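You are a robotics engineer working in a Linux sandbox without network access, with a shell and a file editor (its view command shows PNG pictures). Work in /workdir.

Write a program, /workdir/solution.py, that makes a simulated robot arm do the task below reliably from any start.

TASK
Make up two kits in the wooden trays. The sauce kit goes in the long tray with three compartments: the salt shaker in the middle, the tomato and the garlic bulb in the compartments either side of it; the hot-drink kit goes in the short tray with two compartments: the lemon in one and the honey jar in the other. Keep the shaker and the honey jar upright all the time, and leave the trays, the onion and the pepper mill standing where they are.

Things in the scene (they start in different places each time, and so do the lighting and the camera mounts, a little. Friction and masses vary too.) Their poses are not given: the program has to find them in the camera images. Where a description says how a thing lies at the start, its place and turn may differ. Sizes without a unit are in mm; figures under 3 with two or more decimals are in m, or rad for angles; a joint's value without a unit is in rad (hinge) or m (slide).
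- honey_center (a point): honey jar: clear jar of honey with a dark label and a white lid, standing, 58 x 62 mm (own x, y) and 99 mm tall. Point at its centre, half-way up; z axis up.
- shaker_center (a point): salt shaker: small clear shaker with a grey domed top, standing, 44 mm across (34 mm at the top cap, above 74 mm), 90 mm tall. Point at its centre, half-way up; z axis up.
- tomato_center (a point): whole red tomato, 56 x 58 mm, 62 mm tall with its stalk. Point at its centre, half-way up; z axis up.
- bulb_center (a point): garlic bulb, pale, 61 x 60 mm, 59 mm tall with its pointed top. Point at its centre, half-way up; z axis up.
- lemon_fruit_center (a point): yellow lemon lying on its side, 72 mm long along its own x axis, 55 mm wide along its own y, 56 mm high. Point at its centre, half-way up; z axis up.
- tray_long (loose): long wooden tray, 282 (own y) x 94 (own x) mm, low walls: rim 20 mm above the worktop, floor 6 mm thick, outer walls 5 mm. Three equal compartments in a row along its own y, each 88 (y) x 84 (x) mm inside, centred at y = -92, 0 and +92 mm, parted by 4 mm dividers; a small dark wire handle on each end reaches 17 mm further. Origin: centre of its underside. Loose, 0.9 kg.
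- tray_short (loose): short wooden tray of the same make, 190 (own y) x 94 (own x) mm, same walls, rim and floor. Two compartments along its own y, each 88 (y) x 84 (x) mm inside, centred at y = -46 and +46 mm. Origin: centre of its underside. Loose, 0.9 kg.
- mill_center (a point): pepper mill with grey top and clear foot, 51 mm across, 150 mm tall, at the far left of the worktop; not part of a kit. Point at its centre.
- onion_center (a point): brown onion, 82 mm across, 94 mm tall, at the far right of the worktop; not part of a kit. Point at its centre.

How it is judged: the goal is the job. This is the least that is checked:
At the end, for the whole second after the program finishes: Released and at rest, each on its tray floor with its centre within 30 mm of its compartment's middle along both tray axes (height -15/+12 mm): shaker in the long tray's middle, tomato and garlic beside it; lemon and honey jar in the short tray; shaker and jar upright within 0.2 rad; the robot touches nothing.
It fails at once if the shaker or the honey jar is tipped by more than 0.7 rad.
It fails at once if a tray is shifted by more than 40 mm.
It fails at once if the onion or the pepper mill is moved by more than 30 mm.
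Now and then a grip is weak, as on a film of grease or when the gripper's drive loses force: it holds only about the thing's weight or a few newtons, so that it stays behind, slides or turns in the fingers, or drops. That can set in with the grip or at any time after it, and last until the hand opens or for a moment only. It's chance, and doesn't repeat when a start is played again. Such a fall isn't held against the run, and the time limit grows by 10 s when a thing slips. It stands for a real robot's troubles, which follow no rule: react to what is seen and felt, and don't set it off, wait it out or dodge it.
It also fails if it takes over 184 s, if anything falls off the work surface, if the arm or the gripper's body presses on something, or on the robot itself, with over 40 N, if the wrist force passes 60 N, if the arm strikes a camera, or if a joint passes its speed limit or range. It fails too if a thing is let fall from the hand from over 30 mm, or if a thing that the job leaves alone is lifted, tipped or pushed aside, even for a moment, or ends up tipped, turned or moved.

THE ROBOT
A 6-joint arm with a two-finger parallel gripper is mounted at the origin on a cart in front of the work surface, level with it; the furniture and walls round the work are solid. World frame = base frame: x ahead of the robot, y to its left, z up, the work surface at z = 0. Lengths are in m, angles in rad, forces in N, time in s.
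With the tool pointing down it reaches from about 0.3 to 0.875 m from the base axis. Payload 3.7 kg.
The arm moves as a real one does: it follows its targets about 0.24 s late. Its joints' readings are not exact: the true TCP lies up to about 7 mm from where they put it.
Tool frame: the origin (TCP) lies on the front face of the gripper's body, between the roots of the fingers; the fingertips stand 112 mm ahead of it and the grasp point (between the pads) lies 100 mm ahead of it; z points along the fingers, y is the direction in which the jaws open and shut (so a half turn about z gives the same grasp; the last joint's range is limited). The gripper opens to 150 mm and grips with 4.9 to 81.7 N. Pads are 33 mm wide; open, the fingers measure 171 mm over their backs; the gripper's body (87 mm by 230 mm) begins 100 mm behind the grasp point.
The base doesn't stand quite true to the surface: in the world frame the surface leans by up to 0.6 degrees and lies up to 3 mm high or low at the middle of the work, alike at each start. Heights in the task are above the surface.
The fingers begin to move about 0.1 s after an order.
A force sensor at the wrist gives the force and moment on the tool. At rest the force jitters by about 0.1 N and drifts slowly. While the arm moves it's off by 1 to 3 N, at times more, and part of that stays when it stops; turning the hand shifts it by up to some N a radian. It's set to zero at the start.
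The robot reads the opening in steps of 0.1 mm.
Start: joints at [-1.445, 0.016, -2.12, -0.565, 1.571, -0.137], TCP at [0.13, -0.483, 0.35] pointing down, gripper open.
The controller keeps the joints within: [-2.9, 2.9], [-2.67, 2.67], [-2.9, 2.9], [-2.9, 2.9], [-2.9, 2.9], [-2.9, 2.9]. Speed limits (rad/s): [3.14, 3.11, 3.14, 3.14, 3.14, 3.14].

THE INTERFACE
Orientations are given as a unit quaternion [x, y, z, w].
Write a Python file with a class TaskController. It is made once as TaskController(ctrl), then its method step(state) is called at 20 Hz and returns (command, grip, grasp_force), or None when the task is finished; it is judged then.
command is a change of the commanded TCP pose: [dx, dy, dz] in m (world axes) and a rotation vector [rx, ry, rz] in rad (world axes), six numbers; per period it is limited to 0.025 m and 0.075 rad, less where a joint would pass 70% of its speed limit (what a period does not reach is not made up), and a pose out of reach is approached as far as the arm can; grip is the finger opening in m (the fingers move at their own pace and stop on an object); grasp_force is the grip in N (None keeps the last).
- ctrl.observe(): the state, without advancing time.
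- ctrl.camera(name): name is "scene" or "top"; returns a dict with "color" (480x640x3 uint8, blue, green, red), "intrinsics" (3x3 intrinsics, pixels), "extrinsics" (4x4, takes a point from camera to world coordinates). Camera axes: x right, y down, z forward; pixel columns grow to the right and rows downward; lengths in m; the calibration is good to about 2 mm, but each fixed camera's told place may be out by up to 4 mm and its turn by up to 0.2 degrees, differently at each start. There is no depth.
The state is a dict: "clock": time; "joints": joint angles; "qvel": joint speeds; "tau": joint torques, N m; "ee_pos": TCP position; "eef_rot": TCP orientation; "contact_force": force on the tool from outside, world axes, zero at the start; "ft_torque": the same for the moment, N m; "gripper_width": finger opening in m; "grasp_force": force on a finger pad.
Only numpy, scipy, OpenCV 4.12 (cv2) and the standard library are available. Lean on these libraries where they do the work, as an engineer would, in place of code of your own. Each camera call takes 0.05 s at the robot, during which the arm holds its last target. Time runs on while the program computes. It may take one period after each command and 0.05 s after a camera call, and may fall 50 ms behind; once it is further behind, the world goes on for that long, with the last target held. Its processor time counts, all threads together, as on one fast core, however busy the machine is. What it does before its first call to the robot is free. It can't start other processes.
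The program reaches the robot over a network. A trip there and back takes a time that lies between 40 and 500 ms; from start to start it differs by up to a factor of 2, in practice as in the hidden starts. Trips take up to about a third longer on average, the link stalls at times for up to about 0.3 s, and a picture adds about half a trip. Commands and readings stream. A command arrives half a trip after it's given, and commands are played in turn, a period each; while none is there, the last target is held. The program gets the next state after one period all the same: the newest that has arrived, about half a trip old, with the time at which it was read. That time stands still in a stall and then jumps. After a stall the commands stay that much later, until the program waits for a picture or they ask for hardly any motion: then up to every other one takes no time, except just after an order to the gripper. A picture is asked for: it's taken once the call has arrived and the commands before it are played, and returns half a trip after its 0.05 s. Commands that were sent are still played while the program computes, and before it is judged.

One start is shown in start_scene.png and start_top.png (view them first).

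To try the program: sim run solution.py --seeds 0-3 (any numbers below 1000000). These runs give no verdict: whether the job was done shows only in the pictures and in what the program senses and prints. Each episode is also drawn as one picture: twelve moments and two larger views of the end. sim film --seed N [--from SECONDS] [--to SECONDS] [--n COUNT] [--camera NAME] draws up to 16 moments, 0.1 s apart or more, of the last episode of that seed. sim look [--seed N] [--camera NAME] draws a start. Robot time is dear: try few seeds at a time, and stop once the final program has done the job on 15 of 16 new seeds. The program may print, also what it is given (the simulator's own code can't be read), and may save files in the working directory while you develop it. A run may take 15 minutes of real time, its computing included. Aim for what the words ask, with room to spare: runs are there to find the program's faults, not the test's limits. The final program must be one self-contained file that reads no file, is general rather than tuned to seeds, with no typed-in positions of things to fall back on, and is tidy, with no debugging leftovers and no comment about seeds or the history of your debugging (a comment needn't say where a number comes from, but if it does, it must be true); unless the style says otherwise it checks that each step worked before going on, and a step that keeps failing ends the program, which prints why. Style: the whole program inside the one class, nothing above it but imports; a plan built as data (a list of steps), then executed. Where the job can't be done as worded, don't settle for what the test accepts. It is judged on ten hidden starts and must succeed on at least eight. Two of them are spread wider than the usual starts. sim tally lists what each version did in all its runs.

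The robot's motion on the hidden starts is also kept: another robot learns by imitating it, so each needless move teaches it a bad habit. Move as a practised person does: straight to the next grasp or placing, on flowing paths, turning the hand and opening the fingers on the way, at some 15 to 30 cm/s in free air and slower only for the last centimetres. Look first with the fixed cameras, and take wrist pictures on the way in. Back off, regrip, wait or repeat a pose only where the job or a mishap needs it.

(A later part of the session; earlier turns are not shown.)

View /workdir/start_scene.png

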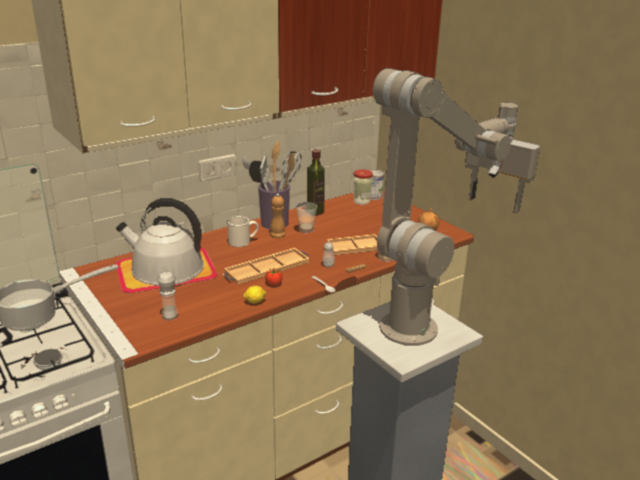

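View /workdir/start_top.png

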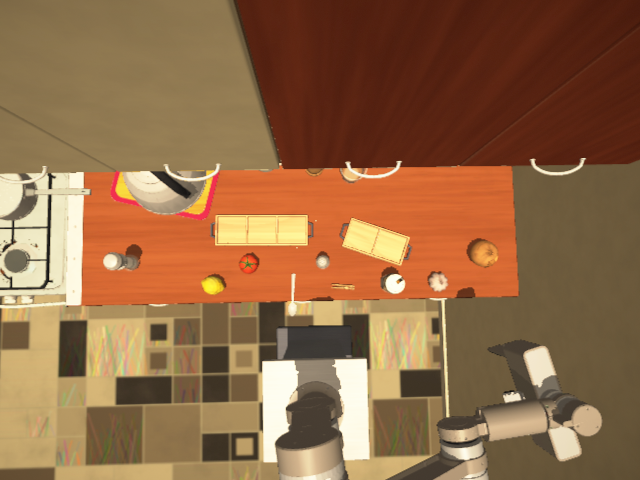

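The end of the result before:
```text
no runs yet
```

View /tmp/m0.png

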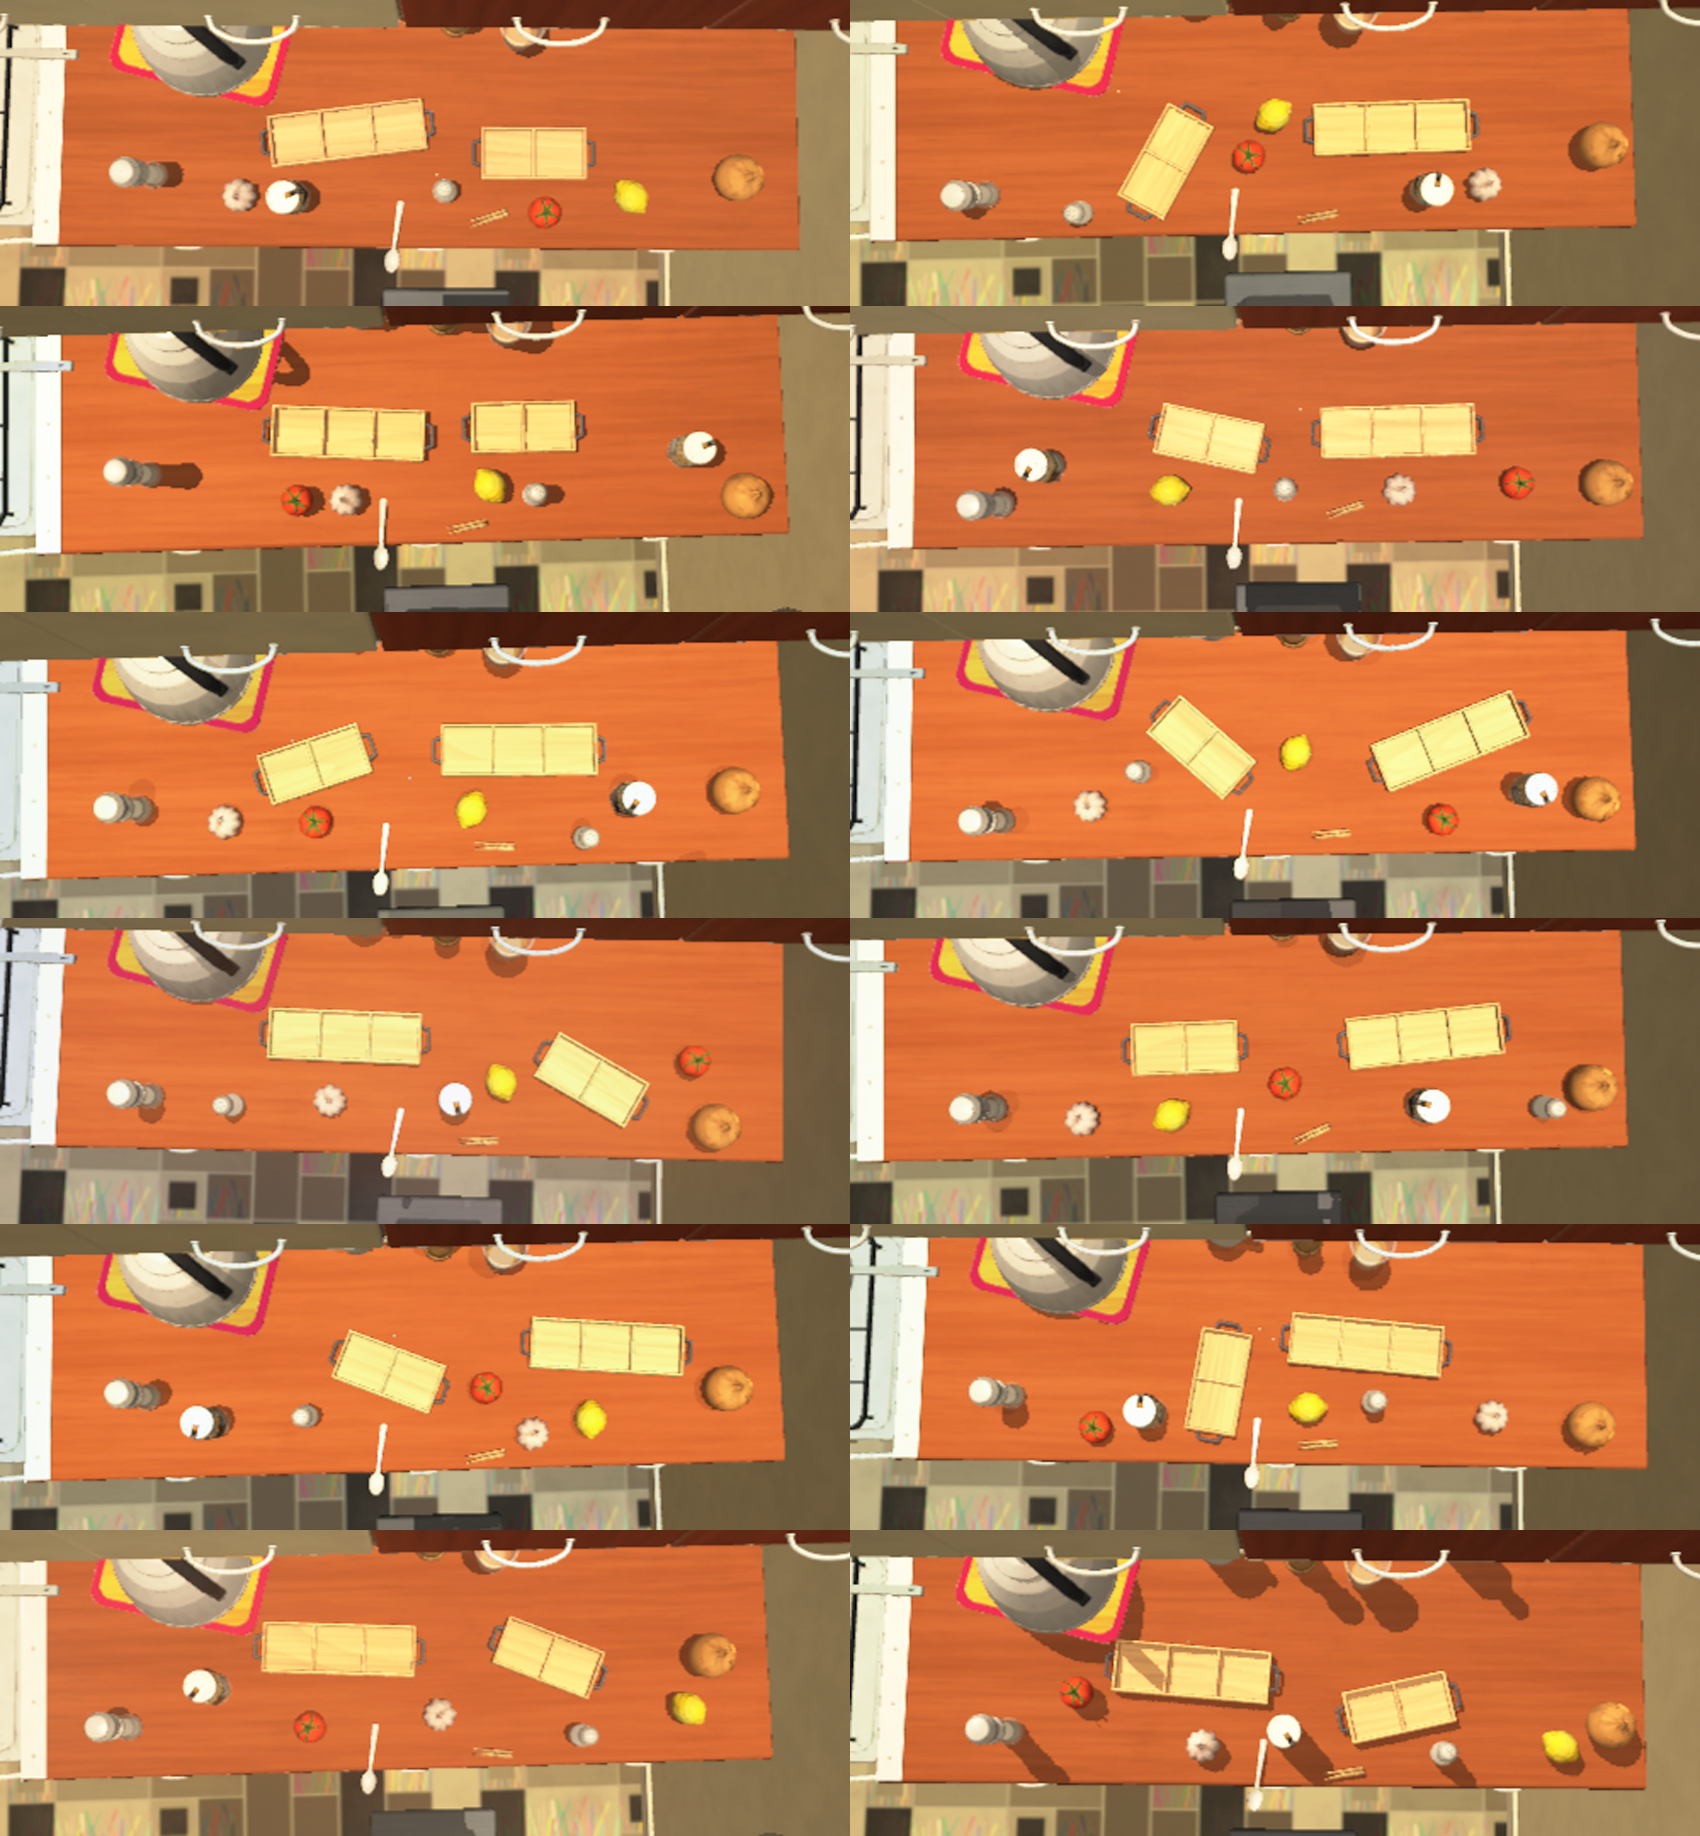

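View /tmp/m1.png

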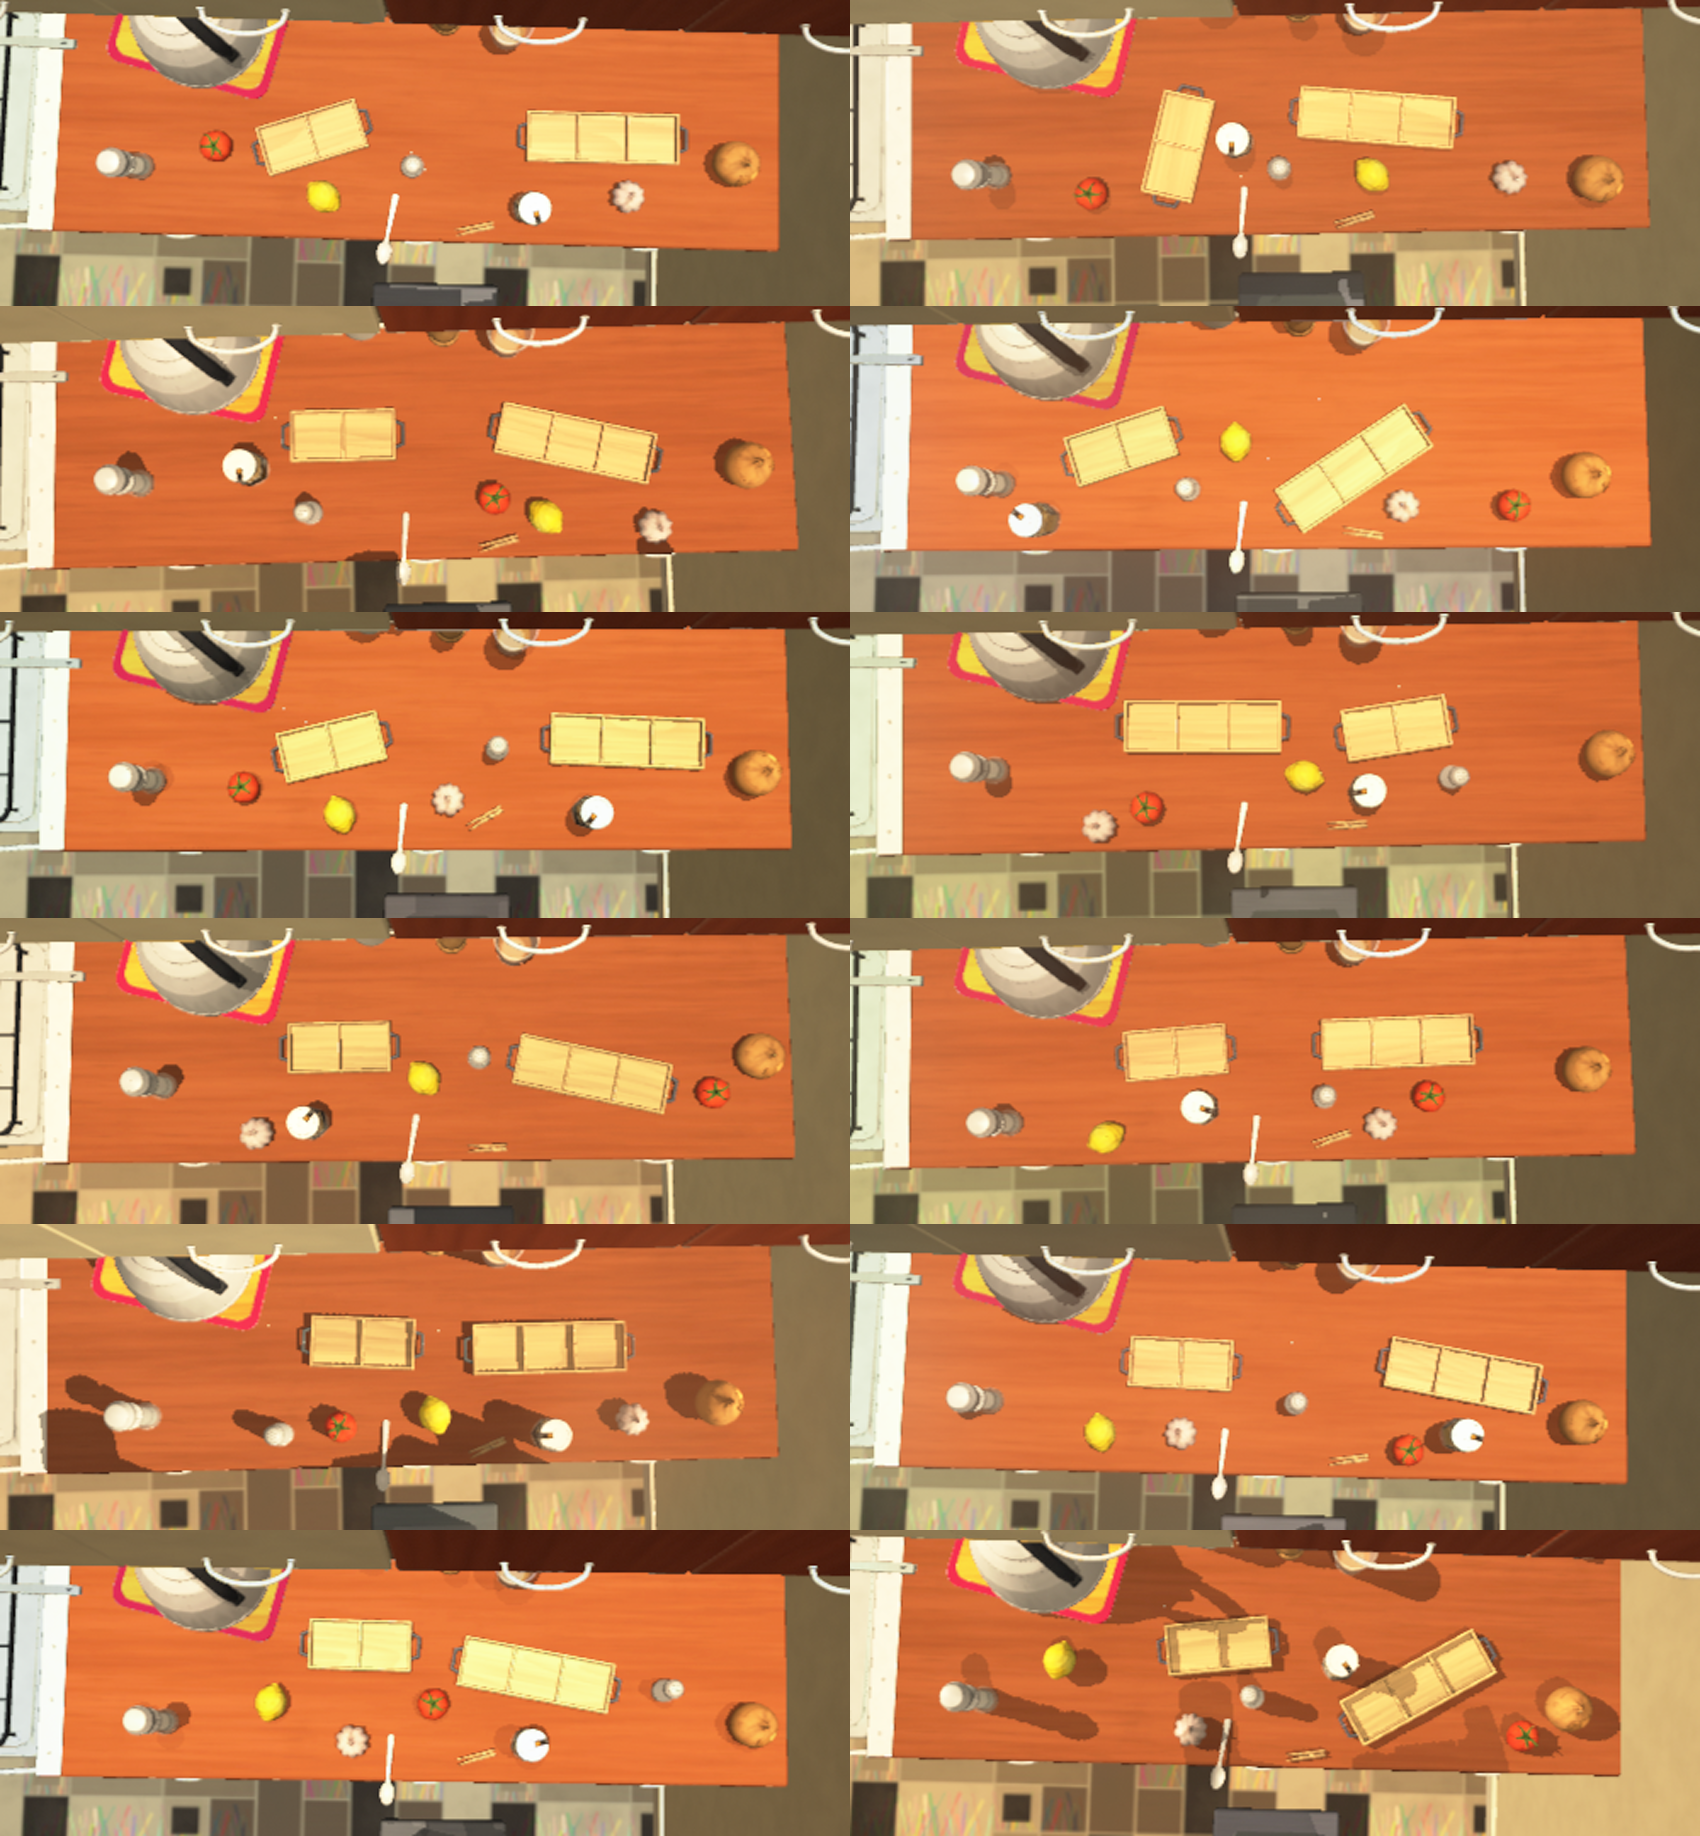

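```bash
cd /workdir; mkdir -p dev log; cat > dev/probe.py <<'E'
import numpy as np, pickle, time
class TaskController:
    def __init__(s, ctrl):
        s.c=ctrl; s.log=[]; s.pics=[]; s.g=s.run(); 
    def pic(s):
        for n in ('top','scene'):
            t=s.c.observe()['clock']; d=s.c.camera(n); st=s.c.observe(); s.pics.append((n,d,st)); print(n,t,st['clock'])
    def run(s):
        s.pic()
        p=np.array(s.st['ee_pos']); r=np.hypot(*p[:2]); a0=np.arctan2(p[1],p[0]); N=50; last=p.copy(); la=a0
        for i in range(1,N+1):
            u=i/N; u=u*u*(3-2*u); a=a0*(1-u); rr=r+(0.42-r)*u
            q=np.array([rr*np.cos(a),rr*np.sin(a),0.35-0.04*u]); yield np.r_[q-last,0,0,a-la],0.15,20; last=q; la=a
        for i in range(20): yield np.zeros(6),0.15,20
        s.pic()
        for i in range(30): yield np.r_[0,0,0,0,0,np.pi/2/30],0.08,20
        for i in range(20): yield np.zeros(6),0.08,20
        s.pic()
        for i in range(30): yield np.zeros(6),0.0,20
        s.pic()
        for i in range(10): yield np.r_[0,0,0.005,0,0,0],0.15,20
        for i in range(20): yield np.zeros(6),0.15,20
    def step(s, st):
        s.st=st
        o=next(s.g,None); s.log.append((st,o))
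        if o is None: pickle.dump((s.log,s.pics),open('/workdir/log/probe.pkl','wb'))
        return o
E
time sim run dev/probe.py --seeds 0; ls log pics
```

```text
seed 0: ran (11.86 s)
  peaks (forces smoothed over 0.04 s; joint_speed as a share of its limit): {'wrist_N': 0.72, 'joint_speed': 0.33}
  printed:
    top 0.0 0.1417
    scene 0.1417 0.3333
    top 3.8333 4.025
    scene 4.025 4.2167
    top 6.7167 6.9083
    scene 6.9083 7.0917
    top 8.5917 8.775
    scene 8.775 8.9667
seed 0 drawn, picture: /workdir/pics/film_1_0.png
1 run
log:
probe.pkl

pics:
film_1_0.png
look_1.png
look_2.png
look_3.png
look_4.png
look_5.png

real	0m14.853s
user	0m0.035s
sys	0m0.004s
```

View /workdir/pics/film_1_0.png

```bash
cd /workdir; python3 -c "
import pickle,numpy as np,cv2
np.set_printoptions(precision=4,suppress=True,linewidth=200)
log,pics=pickle.load(open('log/probe.pkl','rb'))
print(log[0][0])
for n,d,st in pics[:2]: print(n,d['intrinsics'],d['extrinsics'],d.keys())
c=np.array(log[0][0]['ee_pos'])
for i,(s,o) in enumerate(log):
    if o: c=c+o[0][:3]
    if i%2==0 or i>115: print(i,round(s['clock'],3),c,np.array(s['ee_pos']),np.array(s['joints']),np.array(s['contact_force']).round(2),round(s['gripper_width'],4),round(s['grasp_force'],2))
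cv2.imwrite('/tmp/a.png',np.vstack([np.hstack([pics[i][1]['color'],pics[i+1][1]['color']]) for i in (2,4,6)]))
print(np.abs(pics[0][1]['color'].astype(int)-cv2.imread('looks/top_0.png')).mean())
"
```

View /tmp/a.png

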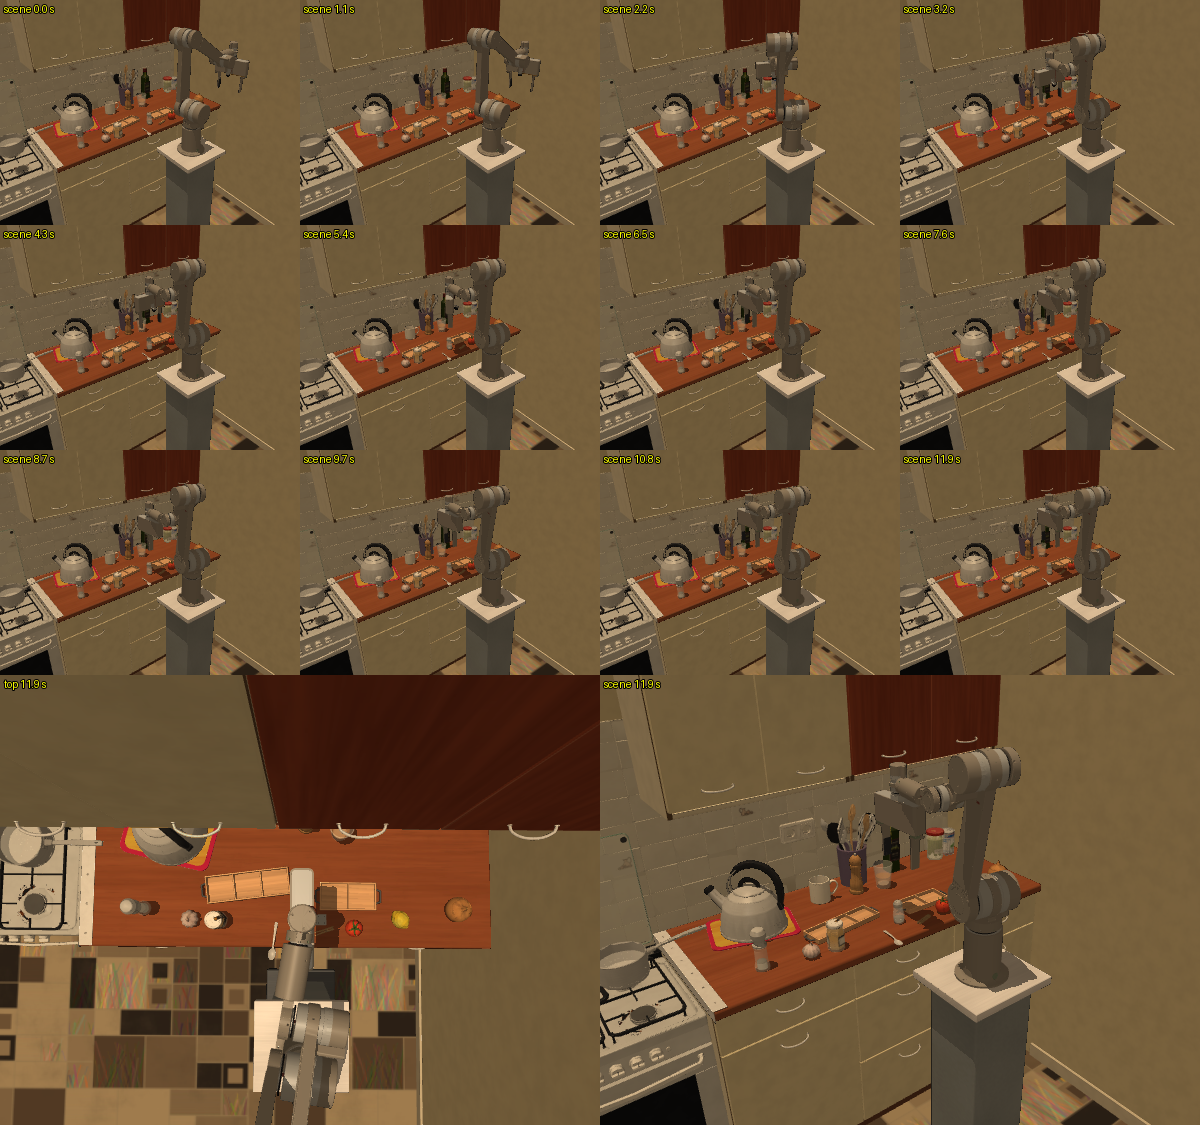

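```text
{'clock': 0.0, 'joints': array([-1.4448,  0.0164, -2.1196, -0.5643,  1.5708, -0.1368]), 'qvel': array([ 0.001 , -0.0005, -0.002 , -0.0012, -0.0017, -0.0001]), 'tau': array([  0.0917, -17.2552,  18.2034,  -4.7625,   0.0055,   0.0028]), 'ee_pos': array([ 0.1299, -0.4828,  0.3502]), 'eef_rot': array([ 0.7937, -0.6084, -0.0003, -0.0003]), 'contact_force': array([0., 0., 0.]), 'ft_torque': array([-0.    , -0.0007,  0.0004]), 'grasp_force': 0.0, 'gripper_width': 0.149981}
top [[446.3097   0.     320.9576]
 [  0.     446.3097 243.7349]
 [  0.       0.       1.    ]] [[ 0.0041 -0.9986  0.0532  0.4178]
 [-1.     -0.004   0.0026  0.0051]
 [-0.0024 -0.0532 -0.9986  1.3849]
 [ 0.      0.      0.      1.    ]] dict_keys(['color', 'intrinsics', 'extrinsics'])
scene [[656.8488   0.     319.3089]
 [  0.     656.8488 239.4228]
 [  0.       0.       1.    ]] [[-0.5945 -0.3574  0.7202 -1.1627]
 [-0.8037  0.2909 -0.5191  1.1411]
 [-0.024  -0.8875 -0.4602  1.0968]
 [ 0.      0.      0.      1.    ]] dict_keys(['color', 'intrinsics', 'extrinsics'])
0 0.0 [ 0.1306 -0.4825  0.35  ] [ 0.1299 -0.4828  0.3502] [-1.4448  0.0164 -2.1196 -0.5643  1.5708 -0.1368] [0. 0. 0.] 0.15 0.0
2 0.433 [ 0.1362 -0.4802  0.3496] [ 0.1299 -0.4828  0.3502] [-1.4448  0.0164 -2.1196 -0.5643  1.5708 -0.1368] [-0.05  0.01 -0.05] 0.15 0.0
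4 0.533 [ 0.1468 -0.4755  0.3489] [ 0.1299 -0.4828  0.3502] [-1.4448  0.0164 -2.1196 -0.5643  1.5708 -0.1368] [-0.09  0.11  0.05] 0.15 0.0
6 0.633 [ 0.1618 -0.4685  0.3479] [ 0.1305 -0.4826  0.3502] [-1.4436  0.0164 -2.1196 -0.5643  1.5708 -0.1368] [-0.47  0.02 -0.21] 0.15 0.0
8 0.733 [ 0.1805 -0.4589  0.3466] [ 0.1342 -0.4815  0.3501] [-1.436   0.0163 -2.1205 -0.5656  1.5708 -0.1368] [-0.92 -0.31 -0.23] 0.15 0.0
10 0.833 [ 0.202  -0.4464  0.345 ] [ 0.1419 -0.4781  0.3494] [-1.4195  0.0147 -2.1245 -0.5679  1.5708 -0.1369] [-1.57 -0.51  0.35] 0.15 0.0
12 0.933 [ 0.2256 -0.4311  0.3433] [ 0.154  -0.4725  0.3485] [-1.3935  0.0117 -2.1307 -0.5711  1.5708 -0.1375] [-0.93 -0.51 -1.02] 0.15 0.0
14 1.033 [ 0.2504 -0.4126  0.3414] [ 0.1698 -0.4647  0.3476] [-1.3587  0.0079 -2.1383 -0.5751  1.5708 -0.1381] [-0.52  0.3   0.64] 0.15 0.0
16 1.133 [ 0.2755 -0.3912  0.3393] [ 0.1889 -0.4544  0.3463] [-1.3159  0.0035 -2.1475 -0.58    1.5708 -0.1389] [-0.21  0.34 -0.39] 0.15 0.0
18 1.233 [ 0.3003 -0.3669  0.3371] [ 0.2105 -0.4413  0.3447] [-1.2657 -0.0016 -2.1584 -0.5857  1.5708 -0.1398] [-0.57 -0.05 -0.35] 0.15 0.0
20 1.333 [ 0.3238 -0.3399  0.3348] [ 0.234  -0.4253  0.3429] [-1.2089 -0.0074 -2.1706 -0.5921  1.5708 -0.1408] [-1.63 -0.08 -0.43] 0.15 0.0
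22 1.433 [ 0.3456 -0.3107  0.3324] [ 0.2584 -0.4063  0.341 ] [-1.1464 -0.0137 -2.184  -0.5992  1.5708 -0.142 ] [-0.12 -1.19 -0.42] 0.15 0.0
24 1.533 [ 0.3651 -0.2798  0.33  ] [ 0.2832 -0.3843  0.3389] [-1.0792 -0.0205 -2.1983 -0.6068  1.5708 -0.1433] [-1.28  0.37 -0.63] 0.15 0.0
26 1.633 [ 0.3818 -0.2478  0.3276] [ 0.3073 -0.3596  0.3367] [-1.0084 -0.0276 -2.2134 -0.6147  1.5708 -0.1446] [-0.09 -0.41  0.99] 0.15 0.0
28 1.733 [ 0.3957 -0.2153  0.3252] [ 0.3301 -0.3323  0.3344] [-0.9348 -0.035  -2.229  -0.623   1.5708 -0.146 ] [ 0.68  0.51 -0.15] 0.15 0.0
30 1.833 [ 0.4065 -0.183   0.3229] [ 0.3511 -0.3029  0.3321] [-0.8595 -0.0426 -2.245  -0.6314  1.5708 -0.1475] [-0.37  0.1  -0.15] 0.15 0.0
32 1.933 [ 0.4146 -0.1517  0.3207] [ 0.3697 -0.272   0.3297] [-0.7835 -0.0502 -2.261  -0.6398  1.5708 -0.1491] [ 0.8  -0.04  0.44] 0.15 0.0
34 2.033 [ 0.4199 -0.1219  0.3186] [ 0.3856 -0.2401  0.3274] [-0.7077 -0.0578 -2.277  -0.6482  1.5708 -0.1506] [0.75 0.34 0.16] 0.15 0.0
36 2.133 [ 0.423  -0.0943  0.3167] [ 0.3986 -0.2079  0.3251] [-0.6332 -0.0652 -2.2926 -0.6564  1.5708 -0.1522] [-0.66  0.16  0.47] 0.15 0.0
38 2.233 [ 0.4243 -0.0694  0.315 ] [ 0.4087 -0.1762  0.3228] [-0.5609 -0.0724 -2.3078 -0.6643  1.5708 -0.1538] [-0.51  0.56  0.25] 0.15 0.0
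40 2.333 [ 0.4242 -0.0477  0.3134] [ 0.416  -0.1455  0.3206] [-0.4918 -0.0793 -2.3222 -0.6719  1.5708 -0.1553] [-0.    1.37 -0.08] 0.15 0.0
42 2.433 [ 0.4232 -0.0296  0.3121] [ 0.4208 -0.1165  0.3186] [-0.4269 -0.0857 -2.3357 -0.679   1.5708 -0.1568] [-0.09  0.35 -0.94] 0.15 0.0
44 2.533 [ 0.422  -0.0155  0.3111] [ 0.4235 -0.0898  0.3167] [-0.3672 -0.0916 -2.3482 -0.6855  1.5708 -0.1581] [-2.56 -0.13  0.19] 0.15 0.0
46 2.633 [ 0.4208 -0.0057  0.3104] [ 0.4244 -0.0659  0.315 ] [-0.3135 -0.0969 -2.3593 -0.6913  1.5708 -0.1594] [-0.47 -0.12 -0.15] 0.15 0.0
48 2.733 [ 0.4201 -0.0007  0.31  ] [ 0.4242 -0.0453  0.3136] [-0.267  -0.1015 -2.3689 -0.6963  1.5708 -0.1605] [-0.05  0.64 -1.28] 0.15 0.0
50 2.833 [0.42 0.   0.31] [ 0.4232 -0.0284  0.3124] [-0.2286 -0.1053 -2.3769 -0.7004  1.5708 -0.1614] [-0.49  0.73 -0.2 ] 0.15 0.0
52 2.933 [0.42 0.   0.31] [ 0.422  -0.0157  0.3115] [-0.1993 -0.1082 -2.383  -0.7036  1.5708 -0.1621] [-0.45  0.72 -0.05] 0.15 0.0
54 3.033 [0.42 0.   0.31] [ 0.4211 -0.0076  0.3109] [-0.1806 -0.1101 -2.3869 -0.7058  1.5708 -0.1626] [-0.35 -0.15  0.24] 0.15 0.0
56 3.133 [0.42 0.   0.31] [ 0.4206 -0.0035  0.3106] [-0.1714 -0.111  -2.3889 -0.707   1.5708 -0.1629] [-0.86 -0.27 -0.4 ] 0.15 0.0
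58 3.233 [0.42 0.   0.31] [ 0.4203 -0.0018  0.3105] [-0.1674 -0.1114 -2.3898 -0.7076  1.5708 -0.1631] [-0.65 -0.54 -0.29] 0.15 0.0
60 3.333 [0.42 0.   0.31] [ 0.4202 -0.0011  0.3104] [-0.1657 -0.1116 -2.3903 -0.7079  1.5708 -0.1631] [-0.77 -0.33 -0.13] 0.15 0.0
62 3.433 [0.42 0.   0.31] [ 0.4201 -0.0007  0.3104] [-0.1648 -0.1117 -2.3905 -0.708   1.5708 -0.1632] [-0.96 -0.39 -0.06] 0.15 0.0
64 3.533 [0.42 0.   0.31] [ 0.4201 -0.0005  0.3103] [-0.1642 -0.1118 -2.3907 -0.7081  1.5708 -0.1632] [-0.93 -0.07 -0.09] 0.15 0.0
66 3.633 [0.42 0.   0.31] [ 0.42   -0.0003  0.3103] [-0.1638 -0.1118 -2.3908 -0.7081  1.5708 -0.1632] [-1.2  -0.33 -0.36] 0.15 0.0
68 3.733 [0.42 0.   0.31] [ 0.42   -0.0002  0.3103] [-0.1636 -0.1119 -2.3908 -0.7081  1.5708 -0.1632] [-0.98 -0.21 -0.27] 0.15 0.0
70 3.833 [0.42 0.   0.31] [ 0.42   -0.0001  0.3103] [-0.1634 -0.1119 -2.3908 -0.7081  1.5708 -0.1632] [-1.08 -0.41 -0.13] 0.15 0.0
72 4.317 [0.42 0.   0.31] [ 0.42   -0.0001  0.3103] [-0.1633 -0.1119 -2.3908 -0.7081  1.5708 -0.1632] [-0.97 -0.12 -0.14] 0.15 0.0
74 4.417 [0.42 0.   0.31] [ 0.42   -0.0001  0.3103] [-0.1633 -0.1119 -2.3908 -0.7081  1.5708 -0.1665] [-1.1  -0.02 -0.15] 0.1497 0.0
76 4.517 [0.42 0.   0.31] [ 0.42   -0.0001  0.3103] [-0.1633 -0.1119 -2.3908 -0.7081  1.5708 -0.2035] [-0.81 -0.43 -0.24] 0.1377 0.0
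78 4.617 [0.42 0.   0.31] [ 0.42   -0.0001  0.3103] [-0.1633 -0.1119 -2.3908 -0.7081  1.5708 -0.2721] [-1.1  -0.63 -0.17] 0.1208 0.0
80 4.717 [0.42 0.   0.31] [ 0.42   -0.0001  0.3103] [-0.1633 -0.1119 -2.3908 -0.7081  1.5708 -0.3594] [-0.92 -0.73  0.11] 0.1031 0.0
82 4.817 [0.42 0.   0.31] [ 0.42   -0.0001  0.3103] [-0.1633 -0.1119 -2.3908 -0.7081  1.5708 -0.456 ] [-0.65 -0.69 -0.41] 0.0859 0.0
84 4.917 [0.42 0.   0.31] [ 0.42   -0.0001  0.3103] [-0.1632 -0.1119 -2.3908 -0.7081  1.5708 -0.5571] [-0.36 -0.47  0.1 ] 0.0808 0.0
86 5.017 [0.42 0.   0.31] [ 0.42   -0.      0.3103] [-0.1633 -0.1119 -2.3908 -0.7081  1.5708 -0.6602] [-0.56 -0.98 -0.25] 0.0801 0.0
88 5.117 [0.42 0.   0.31] [ 0.42   -0.0001  0.3103] [-0.1633 -0.1119 -2.3908 -0.7081  1.5708 -0.7642] [-1.42 -0.75 -0.38] 0.0801 0.0
90 5.217 [0.42 0.   0.31] [ 0.42   -0.0001  0.3103] [-0.1633 -0.1119 -2.3908 -0.7081  1.5708 -0.8687] [-0.18 -1.36  0.21] 0.0801 0.0
92 5.317 [0.42 0.   0.31] [ 0.42   -0.      0.3103] [-0.1632 -0.1119 -2.3908 -0.7081  1.5708 -0.9733] [-0.49 -0.87 -1.05] 0.0801 0.0
94 5.417 [0.42 0.   0.31] [ 0.42   -0.0001  0.3103] [-0.1633 -0.1119 -2.3908 -0.7081  1.5708 -1.0779] [-1.09 -0.64 -0.79] 0.0801 0.0
96 5.517 [0.42 0.   0.31] [ 0.42   -0.0001  0.3103] [-0.1633 -0.1119 -2.3908 -0.7081  1.5708 -1.1826] [-1.18 -1.61  0.59] 0.0801 0.0
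98 5.617 [0.42 0.   0.31] [ 0.42   -0.0001  0.3103] [-0.1633 -0.1119 -2.3908 -0.7081  1.5708 -1.2873] [-1.1  -0.69  0.11] 0.0801 0.0
100 5.717 [0.42 0.   0.31] [ 0.42   -0.0001  0.3103] [-0.1633 -0.1119 -2.3908 -0.7081  1.5708 -1.392 ] [-0.17 -1.68  0.26] 0.0801 0.0
102 5.817 [0.42 0.   0.31] [ 0.42   -0.0001  0.3103] [-0.1633 -0.1119 -2.3908 -0.7081  1.5708 -1.4968] [-0.54 -1.31  0.12] 0.0801 0.0
104 5.917 [0.42 0.   0.31] [ 0.42   -0.0001  0.3103] [-0.1633 -0.1119 -2.3908 -0.7081  1.5708 -1.5982] [-0.15 -1.65  0.24] 0.0801 0.0
106 6.017 [0.42 0.   0.31] [ 0.42   -0.0001  0.3103] [-0.1633 -0.1119 -2.3908 -0.7081  1.5708 -1.6663] [-0.61 -0.74 -0.02] 0.0801 0.0
108 6.117 [0.42 0.   0.31] [ 0.42   -0.0001  0.3103] [-0.1633 -0.1119 -2.3908 -0.7081  1.5708 -1.7024] [-0.56 -0.89 -0.36] 0.0801 0.0
110 6.217 [0.42 0.   0.31] [ 0.42   -0.0001  0.3103] [-0.1633 -0.1119 -2.3908 -0.7081  1.5708 -1.7197] [-0.33 -1.59 -0.07] 0.0801 0.0
112 6.317 [0.42 0.   0.31] [ 0.42   -0.0001  0.3103] [-0.1633 -0.1119 -2.3908 -0.7081  1.5708 -1.7277] [-0.43 -1.21 -0.16] 0.0801 0.0
114 6.417 [0.42 0.   0.31] [ 0.42   -0.0001  0.3103] [-0.1633 -0.1119 -2.3908 -0.7081  1.5708 -1.7312] [-0.4  -1.04 -0.27] 0.0801 0.0
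116 6.517 [0.42 0.   0.31] [ 0.42   -0.0001  0.3103] [-0.1633 -0.1119 -2.3908 -0.7081  1.5708 -1.7328] [-0.38 -1.17 -0.12] 0.0801 0.0
117 6.567 [0.42 0.   0.31] [ 0.42   -0.0001  0.3103] [-0.1632 -0.1119 -2.3908 -0.7081  1.5708 -1.7332] [-0.41 -1.26 -0.23] 0.0801 0.0
118 6.617 [0.42 0.   0.31] [ 0.42   -0.0001  0.3103] [-0.1633 -0.1119 -2.3908 -0.7081  1.5708 -1.7335] [-0.36 -0.9  -0.06] 0.0801 0.0
119 6.667 [0.42 0.   0.31] [ 0.42   -0.0001  0.3103] [-0.1633 -0.1119 -2.3908 -0.7081  1.5708 -1.7337] [-0.36 -1.16 -0.13] 0.0801 0.0
120 6.717 [0.42 0.   0.31] [ 0.42   -0.0001  0.3103] [-0.1633 -0.1119 -2.3908 -0.7081  1.5708 -1.7338] [-0.5  -1.13 -0.09] 0.0801 0.0
121 7.142 [0.42 0.   0.31] [ 0.42   -0.0001  0.3103] [-0.1633 -0.1119 -2.3908 -0.7081  1.5708 -1.734 ] [-0.34 -1.05 -0.02] 0.0801 0.0
122 7.192 [0.42 0.   0.31] [ 0.42   -0.0001  0.3103] [-0.1633 -0.1119 -2.3908 -0.7081  1.5708 -1.734 ] [-0.31 -1.01 -0.01] 0.0801 0.0
123 7.242 [0.42 0.   0.31] [ 0.42   -0.0001  0.3103] [-0.1633 -0.1119 -2.3908 -0.7081  1.5708 -1.734 ] [-0.29 -0.96 -0.12] 0.0801 0.0
124 7.292 [0.42 0.   0.31] [ 0.42   -0.0001  0.3103] [-0.1633 -0.1119 -2.3908 -0.7081  1.5708 -1.734 ] [-0.57 -0.79 -0.15] 0.0798 0.0
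125 7.342 [0.42 0.   0.31] [ 0.42   -0.0001  0.3103] [-0.1633 -0.1119 -2.3908 -0.7081  1.5708 -1.734 ] [-0.45 -1.08 -0.1 ] 0.0751 0.0
126 7.392 [0.42 0.   0.31] [ 0.42   -0.0001  0.3103] [-0.1633 -0.1119 -2.3908 -0.7081  1.5708 -1.734 ] [-0.48 -1.03 -0.01] 0.0677 0.0
127 7.442 [0.42 0.   0.31] [ 0.42   -0.      0.3103] [-0.1632 -0.1119 -2.3908 -0.7081  1.5708 -1.734 ] [-0.55 -1.01 -0.08] 0.0594 0.0
128 7.492 [0.42 0.   0.31] [ 0.42   -0.0001  0.3103] [-0.1632 -0.1119 -2.3908 -0.7081  1.5708 -1.734 ] [-0.47 -0.99 -0.04] 0.0507 0.0
129 7.542 [0.42 0.   0.31] [ 0.42   -0.      0.3103] [-0.1632 -0.1119 -2.3908 -0.7081  1.5708 -1.734 ] [-0.38 -0.71  0.04] 0.042 0.0
130 7.592 [0.42 0.   0.31] [ 0.42   -0.0001  0.3103] [-0.1633 -0.1119 -2.3908 -0.7081  1.5708 -1.734 ] [-0.44 -1.01 -0.06] 0.0331 0.0
131 7.642 [0.42 0.   0.31] [ 0.42   -0.0001  0.3103] [-0.1633 -0.1119 -2.3908 -0.7081  1.5708 -1.734 ] [-0.37 -0.93 -0.01] 0.0243 0.0
132 7.692 [0.42 0.   0.31] [ 0.42   -0.0001  0.3103] [-0.1633 -0.1119 -2.3908 -0.7081  1.5708 -1.734 ] [-0.22 -0.87 -0.07] 0.0154 0.0
133 7.742 [0.42 0.   0.31] [ 0.42   -0.0001  0.3103] [-0.1633 -0.1119 -2.3908 -0.7081  1.5708 -1.734 ] [-0.4  -0.99 -0.04] 0.0068 0.0
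134 7.792 [0.42 0.   0.31] [ 0.42   -0.0001  0.3103] [-0.1633 -0.1119 -2.3908 -0.7081  1.5708 -1.734 ] [-0.34 -0.98 -0.25] 0.0024 0.0
135 7.842 [0.42 0.   0.31] [ 0.42   -0.0001  0.3103] [-0.1632 -0.1119 -2.3908 -0.7081  1.5708 -1.734 ] [-0.33 -1.03 -0.09] 0.0008 0.0
136 7.892 [0.42 0.   0.31] [ 0.42   -0.0001  0.3103] [-0.1633 -0.1119 -2.3908 -0.7081  1.5708 -1.734 ] [-0.29 -1.04 -0.11] 0.0004 0.0
137 7.942 [0.42 0.   0.31] [ 0.42   -0.0001  0.3103] [-0.1633 -0.1119 -2.3909 -0.7081  1.5708 -1.734 ] [-0.35 -0.9  -0.09] 0.0004 0.0
138 7.992 [0.42 0.   0.31] [ 0.42   -0.0001  0.3103] [-0.1633 -0.1119 -2.3908 -0.7081  1.5708 -1.734 ] [-0.36 -1.09 -0.16] 0.0004 0.0
139 8.042 [0.42 0.   0.31] [ 0.42   -0.0001  0.3103] [-0.1633 -0.1119 -2.3908 -0.7081  1.5708 -1.734 ] [-0.49 -0.9  -0.12] 0.0004 0.0
140 8.092 [0.42 0.   0.31] [ 0.42   -0.0001  0.3103] [-0.1633 -0.1119 -2.3908 -0.7081  1.5708 -1.734 ] [-0.38 -0.89 -0.08] 0.0004 0.0
141 8.142 [0.42 0.   0.31] [ 0.42   -0.0001  0.3103] [-0.1633 -0.1119 -2.3908 -0.7081  1.5708 -1.734 ] [-0.35 -1.01  0.04] 0.0004 0.0
142 8.192 [0.42 0.   0.31] [ 0.42   -0.0001  0.3103] [-0.1633 -0.1119 -2.3908 -0.7081  1.5708 -1.734 ] [-0.3  -0.96  0.04] 0.0004 0.0
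143 8.242 [0.42 0.   0.31] [ 0.42   -0.0001  0.3103] [-0.1633 -0.1119 -2.3908 -0.7081  1.5708 -1.734 ] [-0.4  -0.98  0.  ] 0.0004 0.0
144 8.292 [0.42 0.   0.31] [ 0.42   -0.0001  0.3103] [-0.1633 -0.1119 -2.3908 -0.7081  1.5708 -1.734 ] [-0.35 -0.94 -0.21] 0.0004 0.0
145 8.342 [0.42 0.   0.31] [ 0.42   -0.0001  0.3103] [-0.1633 -0.1119 -2.3908 -0.7081  1.5708 -1.734 ] [-0.43 -0.89  0.02] 0.0004 0.0
146 8.392 [0.42 0.   0.31] [ 0.42   -0.0001  0.3103] [-0.1633 -0.1119 -2.3908 -0.7081  1.5708 -1.734 ] [-0.44 -1.12 -0.08] 0.0004 0.0
147 8.442 [0.42 0.   0.31] [ 0.42   -0.0001  0.3103] [-0.1633 -0.1119 -2.3908 -0.7081  1.5708 -1.734 ] [-0.51 -0.91 -0.1 ] 0.0004 0.0
148 8.492 [0.42 0.   0.31] [ 0.42   -0.0001  0.3103] [-0.1633 -0.1119 -2.3908 -0.7081  1.5708 -1.734 ] [-0.25 -1.06 -0.2 ] 0.0004 0.0
149 8.542 [0.42 0.   0.31] [ 0.42   -0.0001  0.3103] [-0.1633 -0.1119 -2.3908 -0.7081  1.5708 -1.734 ] [-0.28 -1.   -0.02] 0.0004 0.0
150 8.592 [0.42  0.    0.315] [ 0.42   -0.0001  0.3103] [-0.1633 -0.1119 -2.3908 -0.7081  1.5708 -1.734 ] [-0.36 -0.99 -0.09] 0.0004 0.0
151 9.017 [0.42 0.   0.32] [ 0.42   -0.0001  0.3103] [-0.1633 -0.1119 -2.3908 -0.7081  1.5708 -1.734 ] [-0.33 -0.97 -0.05] 0.0004 0.0
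152 9.067 [0.42  0.    0.325] [ 0.42   -0.0001  0.3103] [-0.1632 -0.1119 -2.3908 -0.7081  1.5708 -1.734 ] [-0.37 -1.07 -0.21] 0.0004 0.0
153 9.117 [0.42 0.   0.33] [ 0.42   -0.0001  0.3103] [-0.1633 -0.1119 -2.3908 -0.7081  1.5708 -1.734 ] [-0.38 -1.12 -0.2 ] 0.0004 0.0
154 9.167 [0.42  0.    0.335] [ 0.42   -0.0001  0.3105] [-0.1633 -0.1123 -2.3908 -0.708   1.5708 -1.734 ] [-0.09 -1.07 -0.13] 0.0007 0.0
155 9.217 [0.42 0.   0.34] [0.4196 0.     0.311 ] [-0.1633 -0.1144 -2.3895 -0.7033  1.5708 -1.734 ] [-0.6  -1.48 -0.76] 0.0053 0.0
156 9.267 [0.42  0.    0.345] [0.4194 0.0001 0.3126] [-0.1633 -0.1189 -2.3852 -0.6928  1.5708 -1.734 ] [-0.23 -0.99 -0.62] 0.0128 0.0
157 9.317 [0.42 0.   0.35] [0.4194 0.     0.3156] [-0.1633 -0.1255 -2.3782 -0.6793  1.5708 -1.734 ] [-0.44 -0.91 -0.9 ] 0.0211 0.0
158 9.367 [0.42  0.    0.355] [ 0.4198 -0.      0.3198] [-0.1633 -0.1335 -2.3694 -0.6637  1.5708 -1.734 ] [-0.29 -0.91 -0.69] 0.0297 0.0
159 9.417 [0.42 0.   0.36] [ 0.4201 -0.0001  0.3243] [-0.1633 -0.1422 -2.3597 -0.6466  1.5708 -1.734 ] [-0.47 -1.36 -0.04] 0.0385 0.0
160 9.467 [0.42 0.   0.36] [ 0.4202 -0.0001  0.329 ] [-0.1633 -0.1512 -2.3496 -0.6283  1.5708 -1.734 ] [-0.08 -1.56 -0.27] 0.0474 0.0
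161 9.517 [0.42 0.   0.36] [ 0.4203 -0.0001  0.3337] [-0.1632 -0.1602 -2.3391 -0.6091  1.5708 -1.734 ] [-0.77 -1.   -0.61] 0.0562 0.0
162 9.567 [0.42 0.   0.36] [ 0.4203 -0.0001  0.3385] [-0.1632 -0.1691 -2.3282 -0.5896  1.5708 -1.734 ] [-0.33 -1.23 -0.16] 0.0651 0.0
163 9.617 [0.42 0.   0.36] [ 0.4203 -0.0001  0.3433] [-0.1633 -0.1778 -2.317  -0.5699  1.5708 -1.734 ] [ 0.46 -1.15 -0.04] 0.0739 0.0
164 9.667 [0.42 0.   0.36] [ 0.4204 -0.0001  0.3482] [-0.1633 -0.186  -2.306  -0.5514  1.5708 -1.734 ] [-0.48 -1.67  0.61] 0.0827 0.0
165 9.717 [0.42 0.   0.36] [ 0.4206 -0.0001  0.3524] [-0.1632 -0.1928 -2.2966 -0.5365  1.5708 -1.734 ] [-0.77 -1.2  -0.12] 0.0916 0.0
166 9.767 [0.42 0.   0.36] [ 0.4206 -0.0002  0.3555] [-0.1632 -0.1978 -2.2898 -0.5254  1.5708 -1.734 ] [-0.71 -0.88  0.53] 0.1005 0.0
167 9.817 [0.42 0.   0.36] [ 0.4205 -0.0001  0.3573] [-0.1633 -0.2009 -2.2853 -0.5171  1.5708 -1.734 ] [-0.12 -1.01  0.15] 0.1093 0.0
168 9.867 [0.42 0.   0.36] [ 0.4203 -0.0001  0.3582] [-0.1633 -0.2028 -2.2825 -0.5113  1.5708 -1.734 ] [-0.5  -1.05 -0.09] 0.1181 0.0
169 9.917 [0.42 0.   0.36] [ 0.4201 -0.0001  0.3586] [-0.1633 -0.2038 -2.2807 -0.5072  1.5708 -1.734 ] [-0.47 -1.02  0.09] 0.127 0.0
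170 9.967 [0.42 0.   0.36] [ 0.42   -0.0001  0.3589] [-0.1633 -0.2044 -2.2795 -0.5045  1.5708 -1.734 ] [-0.82 -1.31 -0.24] 0.1358 0.0
171 10.017 [0.42 0.   0.36] [ 0.4199 -0.      0.3591] [-0.1633 -0.2047 -2.2786 -0.5026  1.5708 -1.734 ] [-0.87 -1.23 -0.08] 0.1441 0.0
172 10.067 [0.42 0.   0.36] [ 0.4199 -0.      0.3593] [-0.1632 -0.205  -2.2779 -0.5013  1.5708 -1.734 ] [-0.56 -1.18 -0.02] 0.148 0.0
173 10.117 [0.42 0.   0.36] [ 0.4199 -0.0001  0.3595] [-0.1633 -0.2053 -2.2774 -0.5005  1.5708 -1.734 ] [-0.28 -1.08 -0.01] 0.1493 0.0
174 10.167 [0.42 0.   0.36] [ 0.4199 -0.      0.3597] [-0.1633 -0.2055 -2.277  -0.5     1.5708 -1.734 ] [-0.6  -0.85  0.03] 0.1497 0.0
175 10.217 [0.42 0.   0.36] [ 0.42   -0.      0.3598] [-0.1633 -0.2057 -2.2767 -0.4996  1.5708 -1.734 ] [-0.55 -1.11 -0.07] 0.15 0.0
176 10.267 [0.42 0.   0.36] [ 0.42   -0.      0.3599] [-0.1633 -0.2058 -2.2766 -0.4993  1.5708 -1.734 ] [-0.46 -1.04 -0.19] 0.15 0.0
177 10.317 [0.42 0.   0.36] [ 0.42 -0.    0.36] [-0.1632 -0.2059 -2.2764 -0.4992  1.5708 -1.734 ] [-0.47 -1.31 -0.08] 0.15 0.0
178 10.367 [0.42 0.   0.36] [ 0.42   -0.0001  0.3601] [-0.1633 -0.206  -2.2763 -0.4991  1.5708 -1.734 ] [-0.57 -1.19  0.04] 0.15 0.0
179 10.417 [0.42 0.   0.36] [ 0.42   -0.0001  0.3601] [-0.1633 -0.2061 -2.2762 -0.499   1.5708 -1.734 ] [-0.54 -1.12  0.13] 0.15 0.0
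180 10.467 [0.42 0.   0.36] [ 0.42   -0.0001  0.3602] [-0.1633 -0.2062 -2.2762 -0.4989  1.5708 -1.734 ] [-0.24 -0.92  0.04] 0.15 0.0
0.39144097222222224
```

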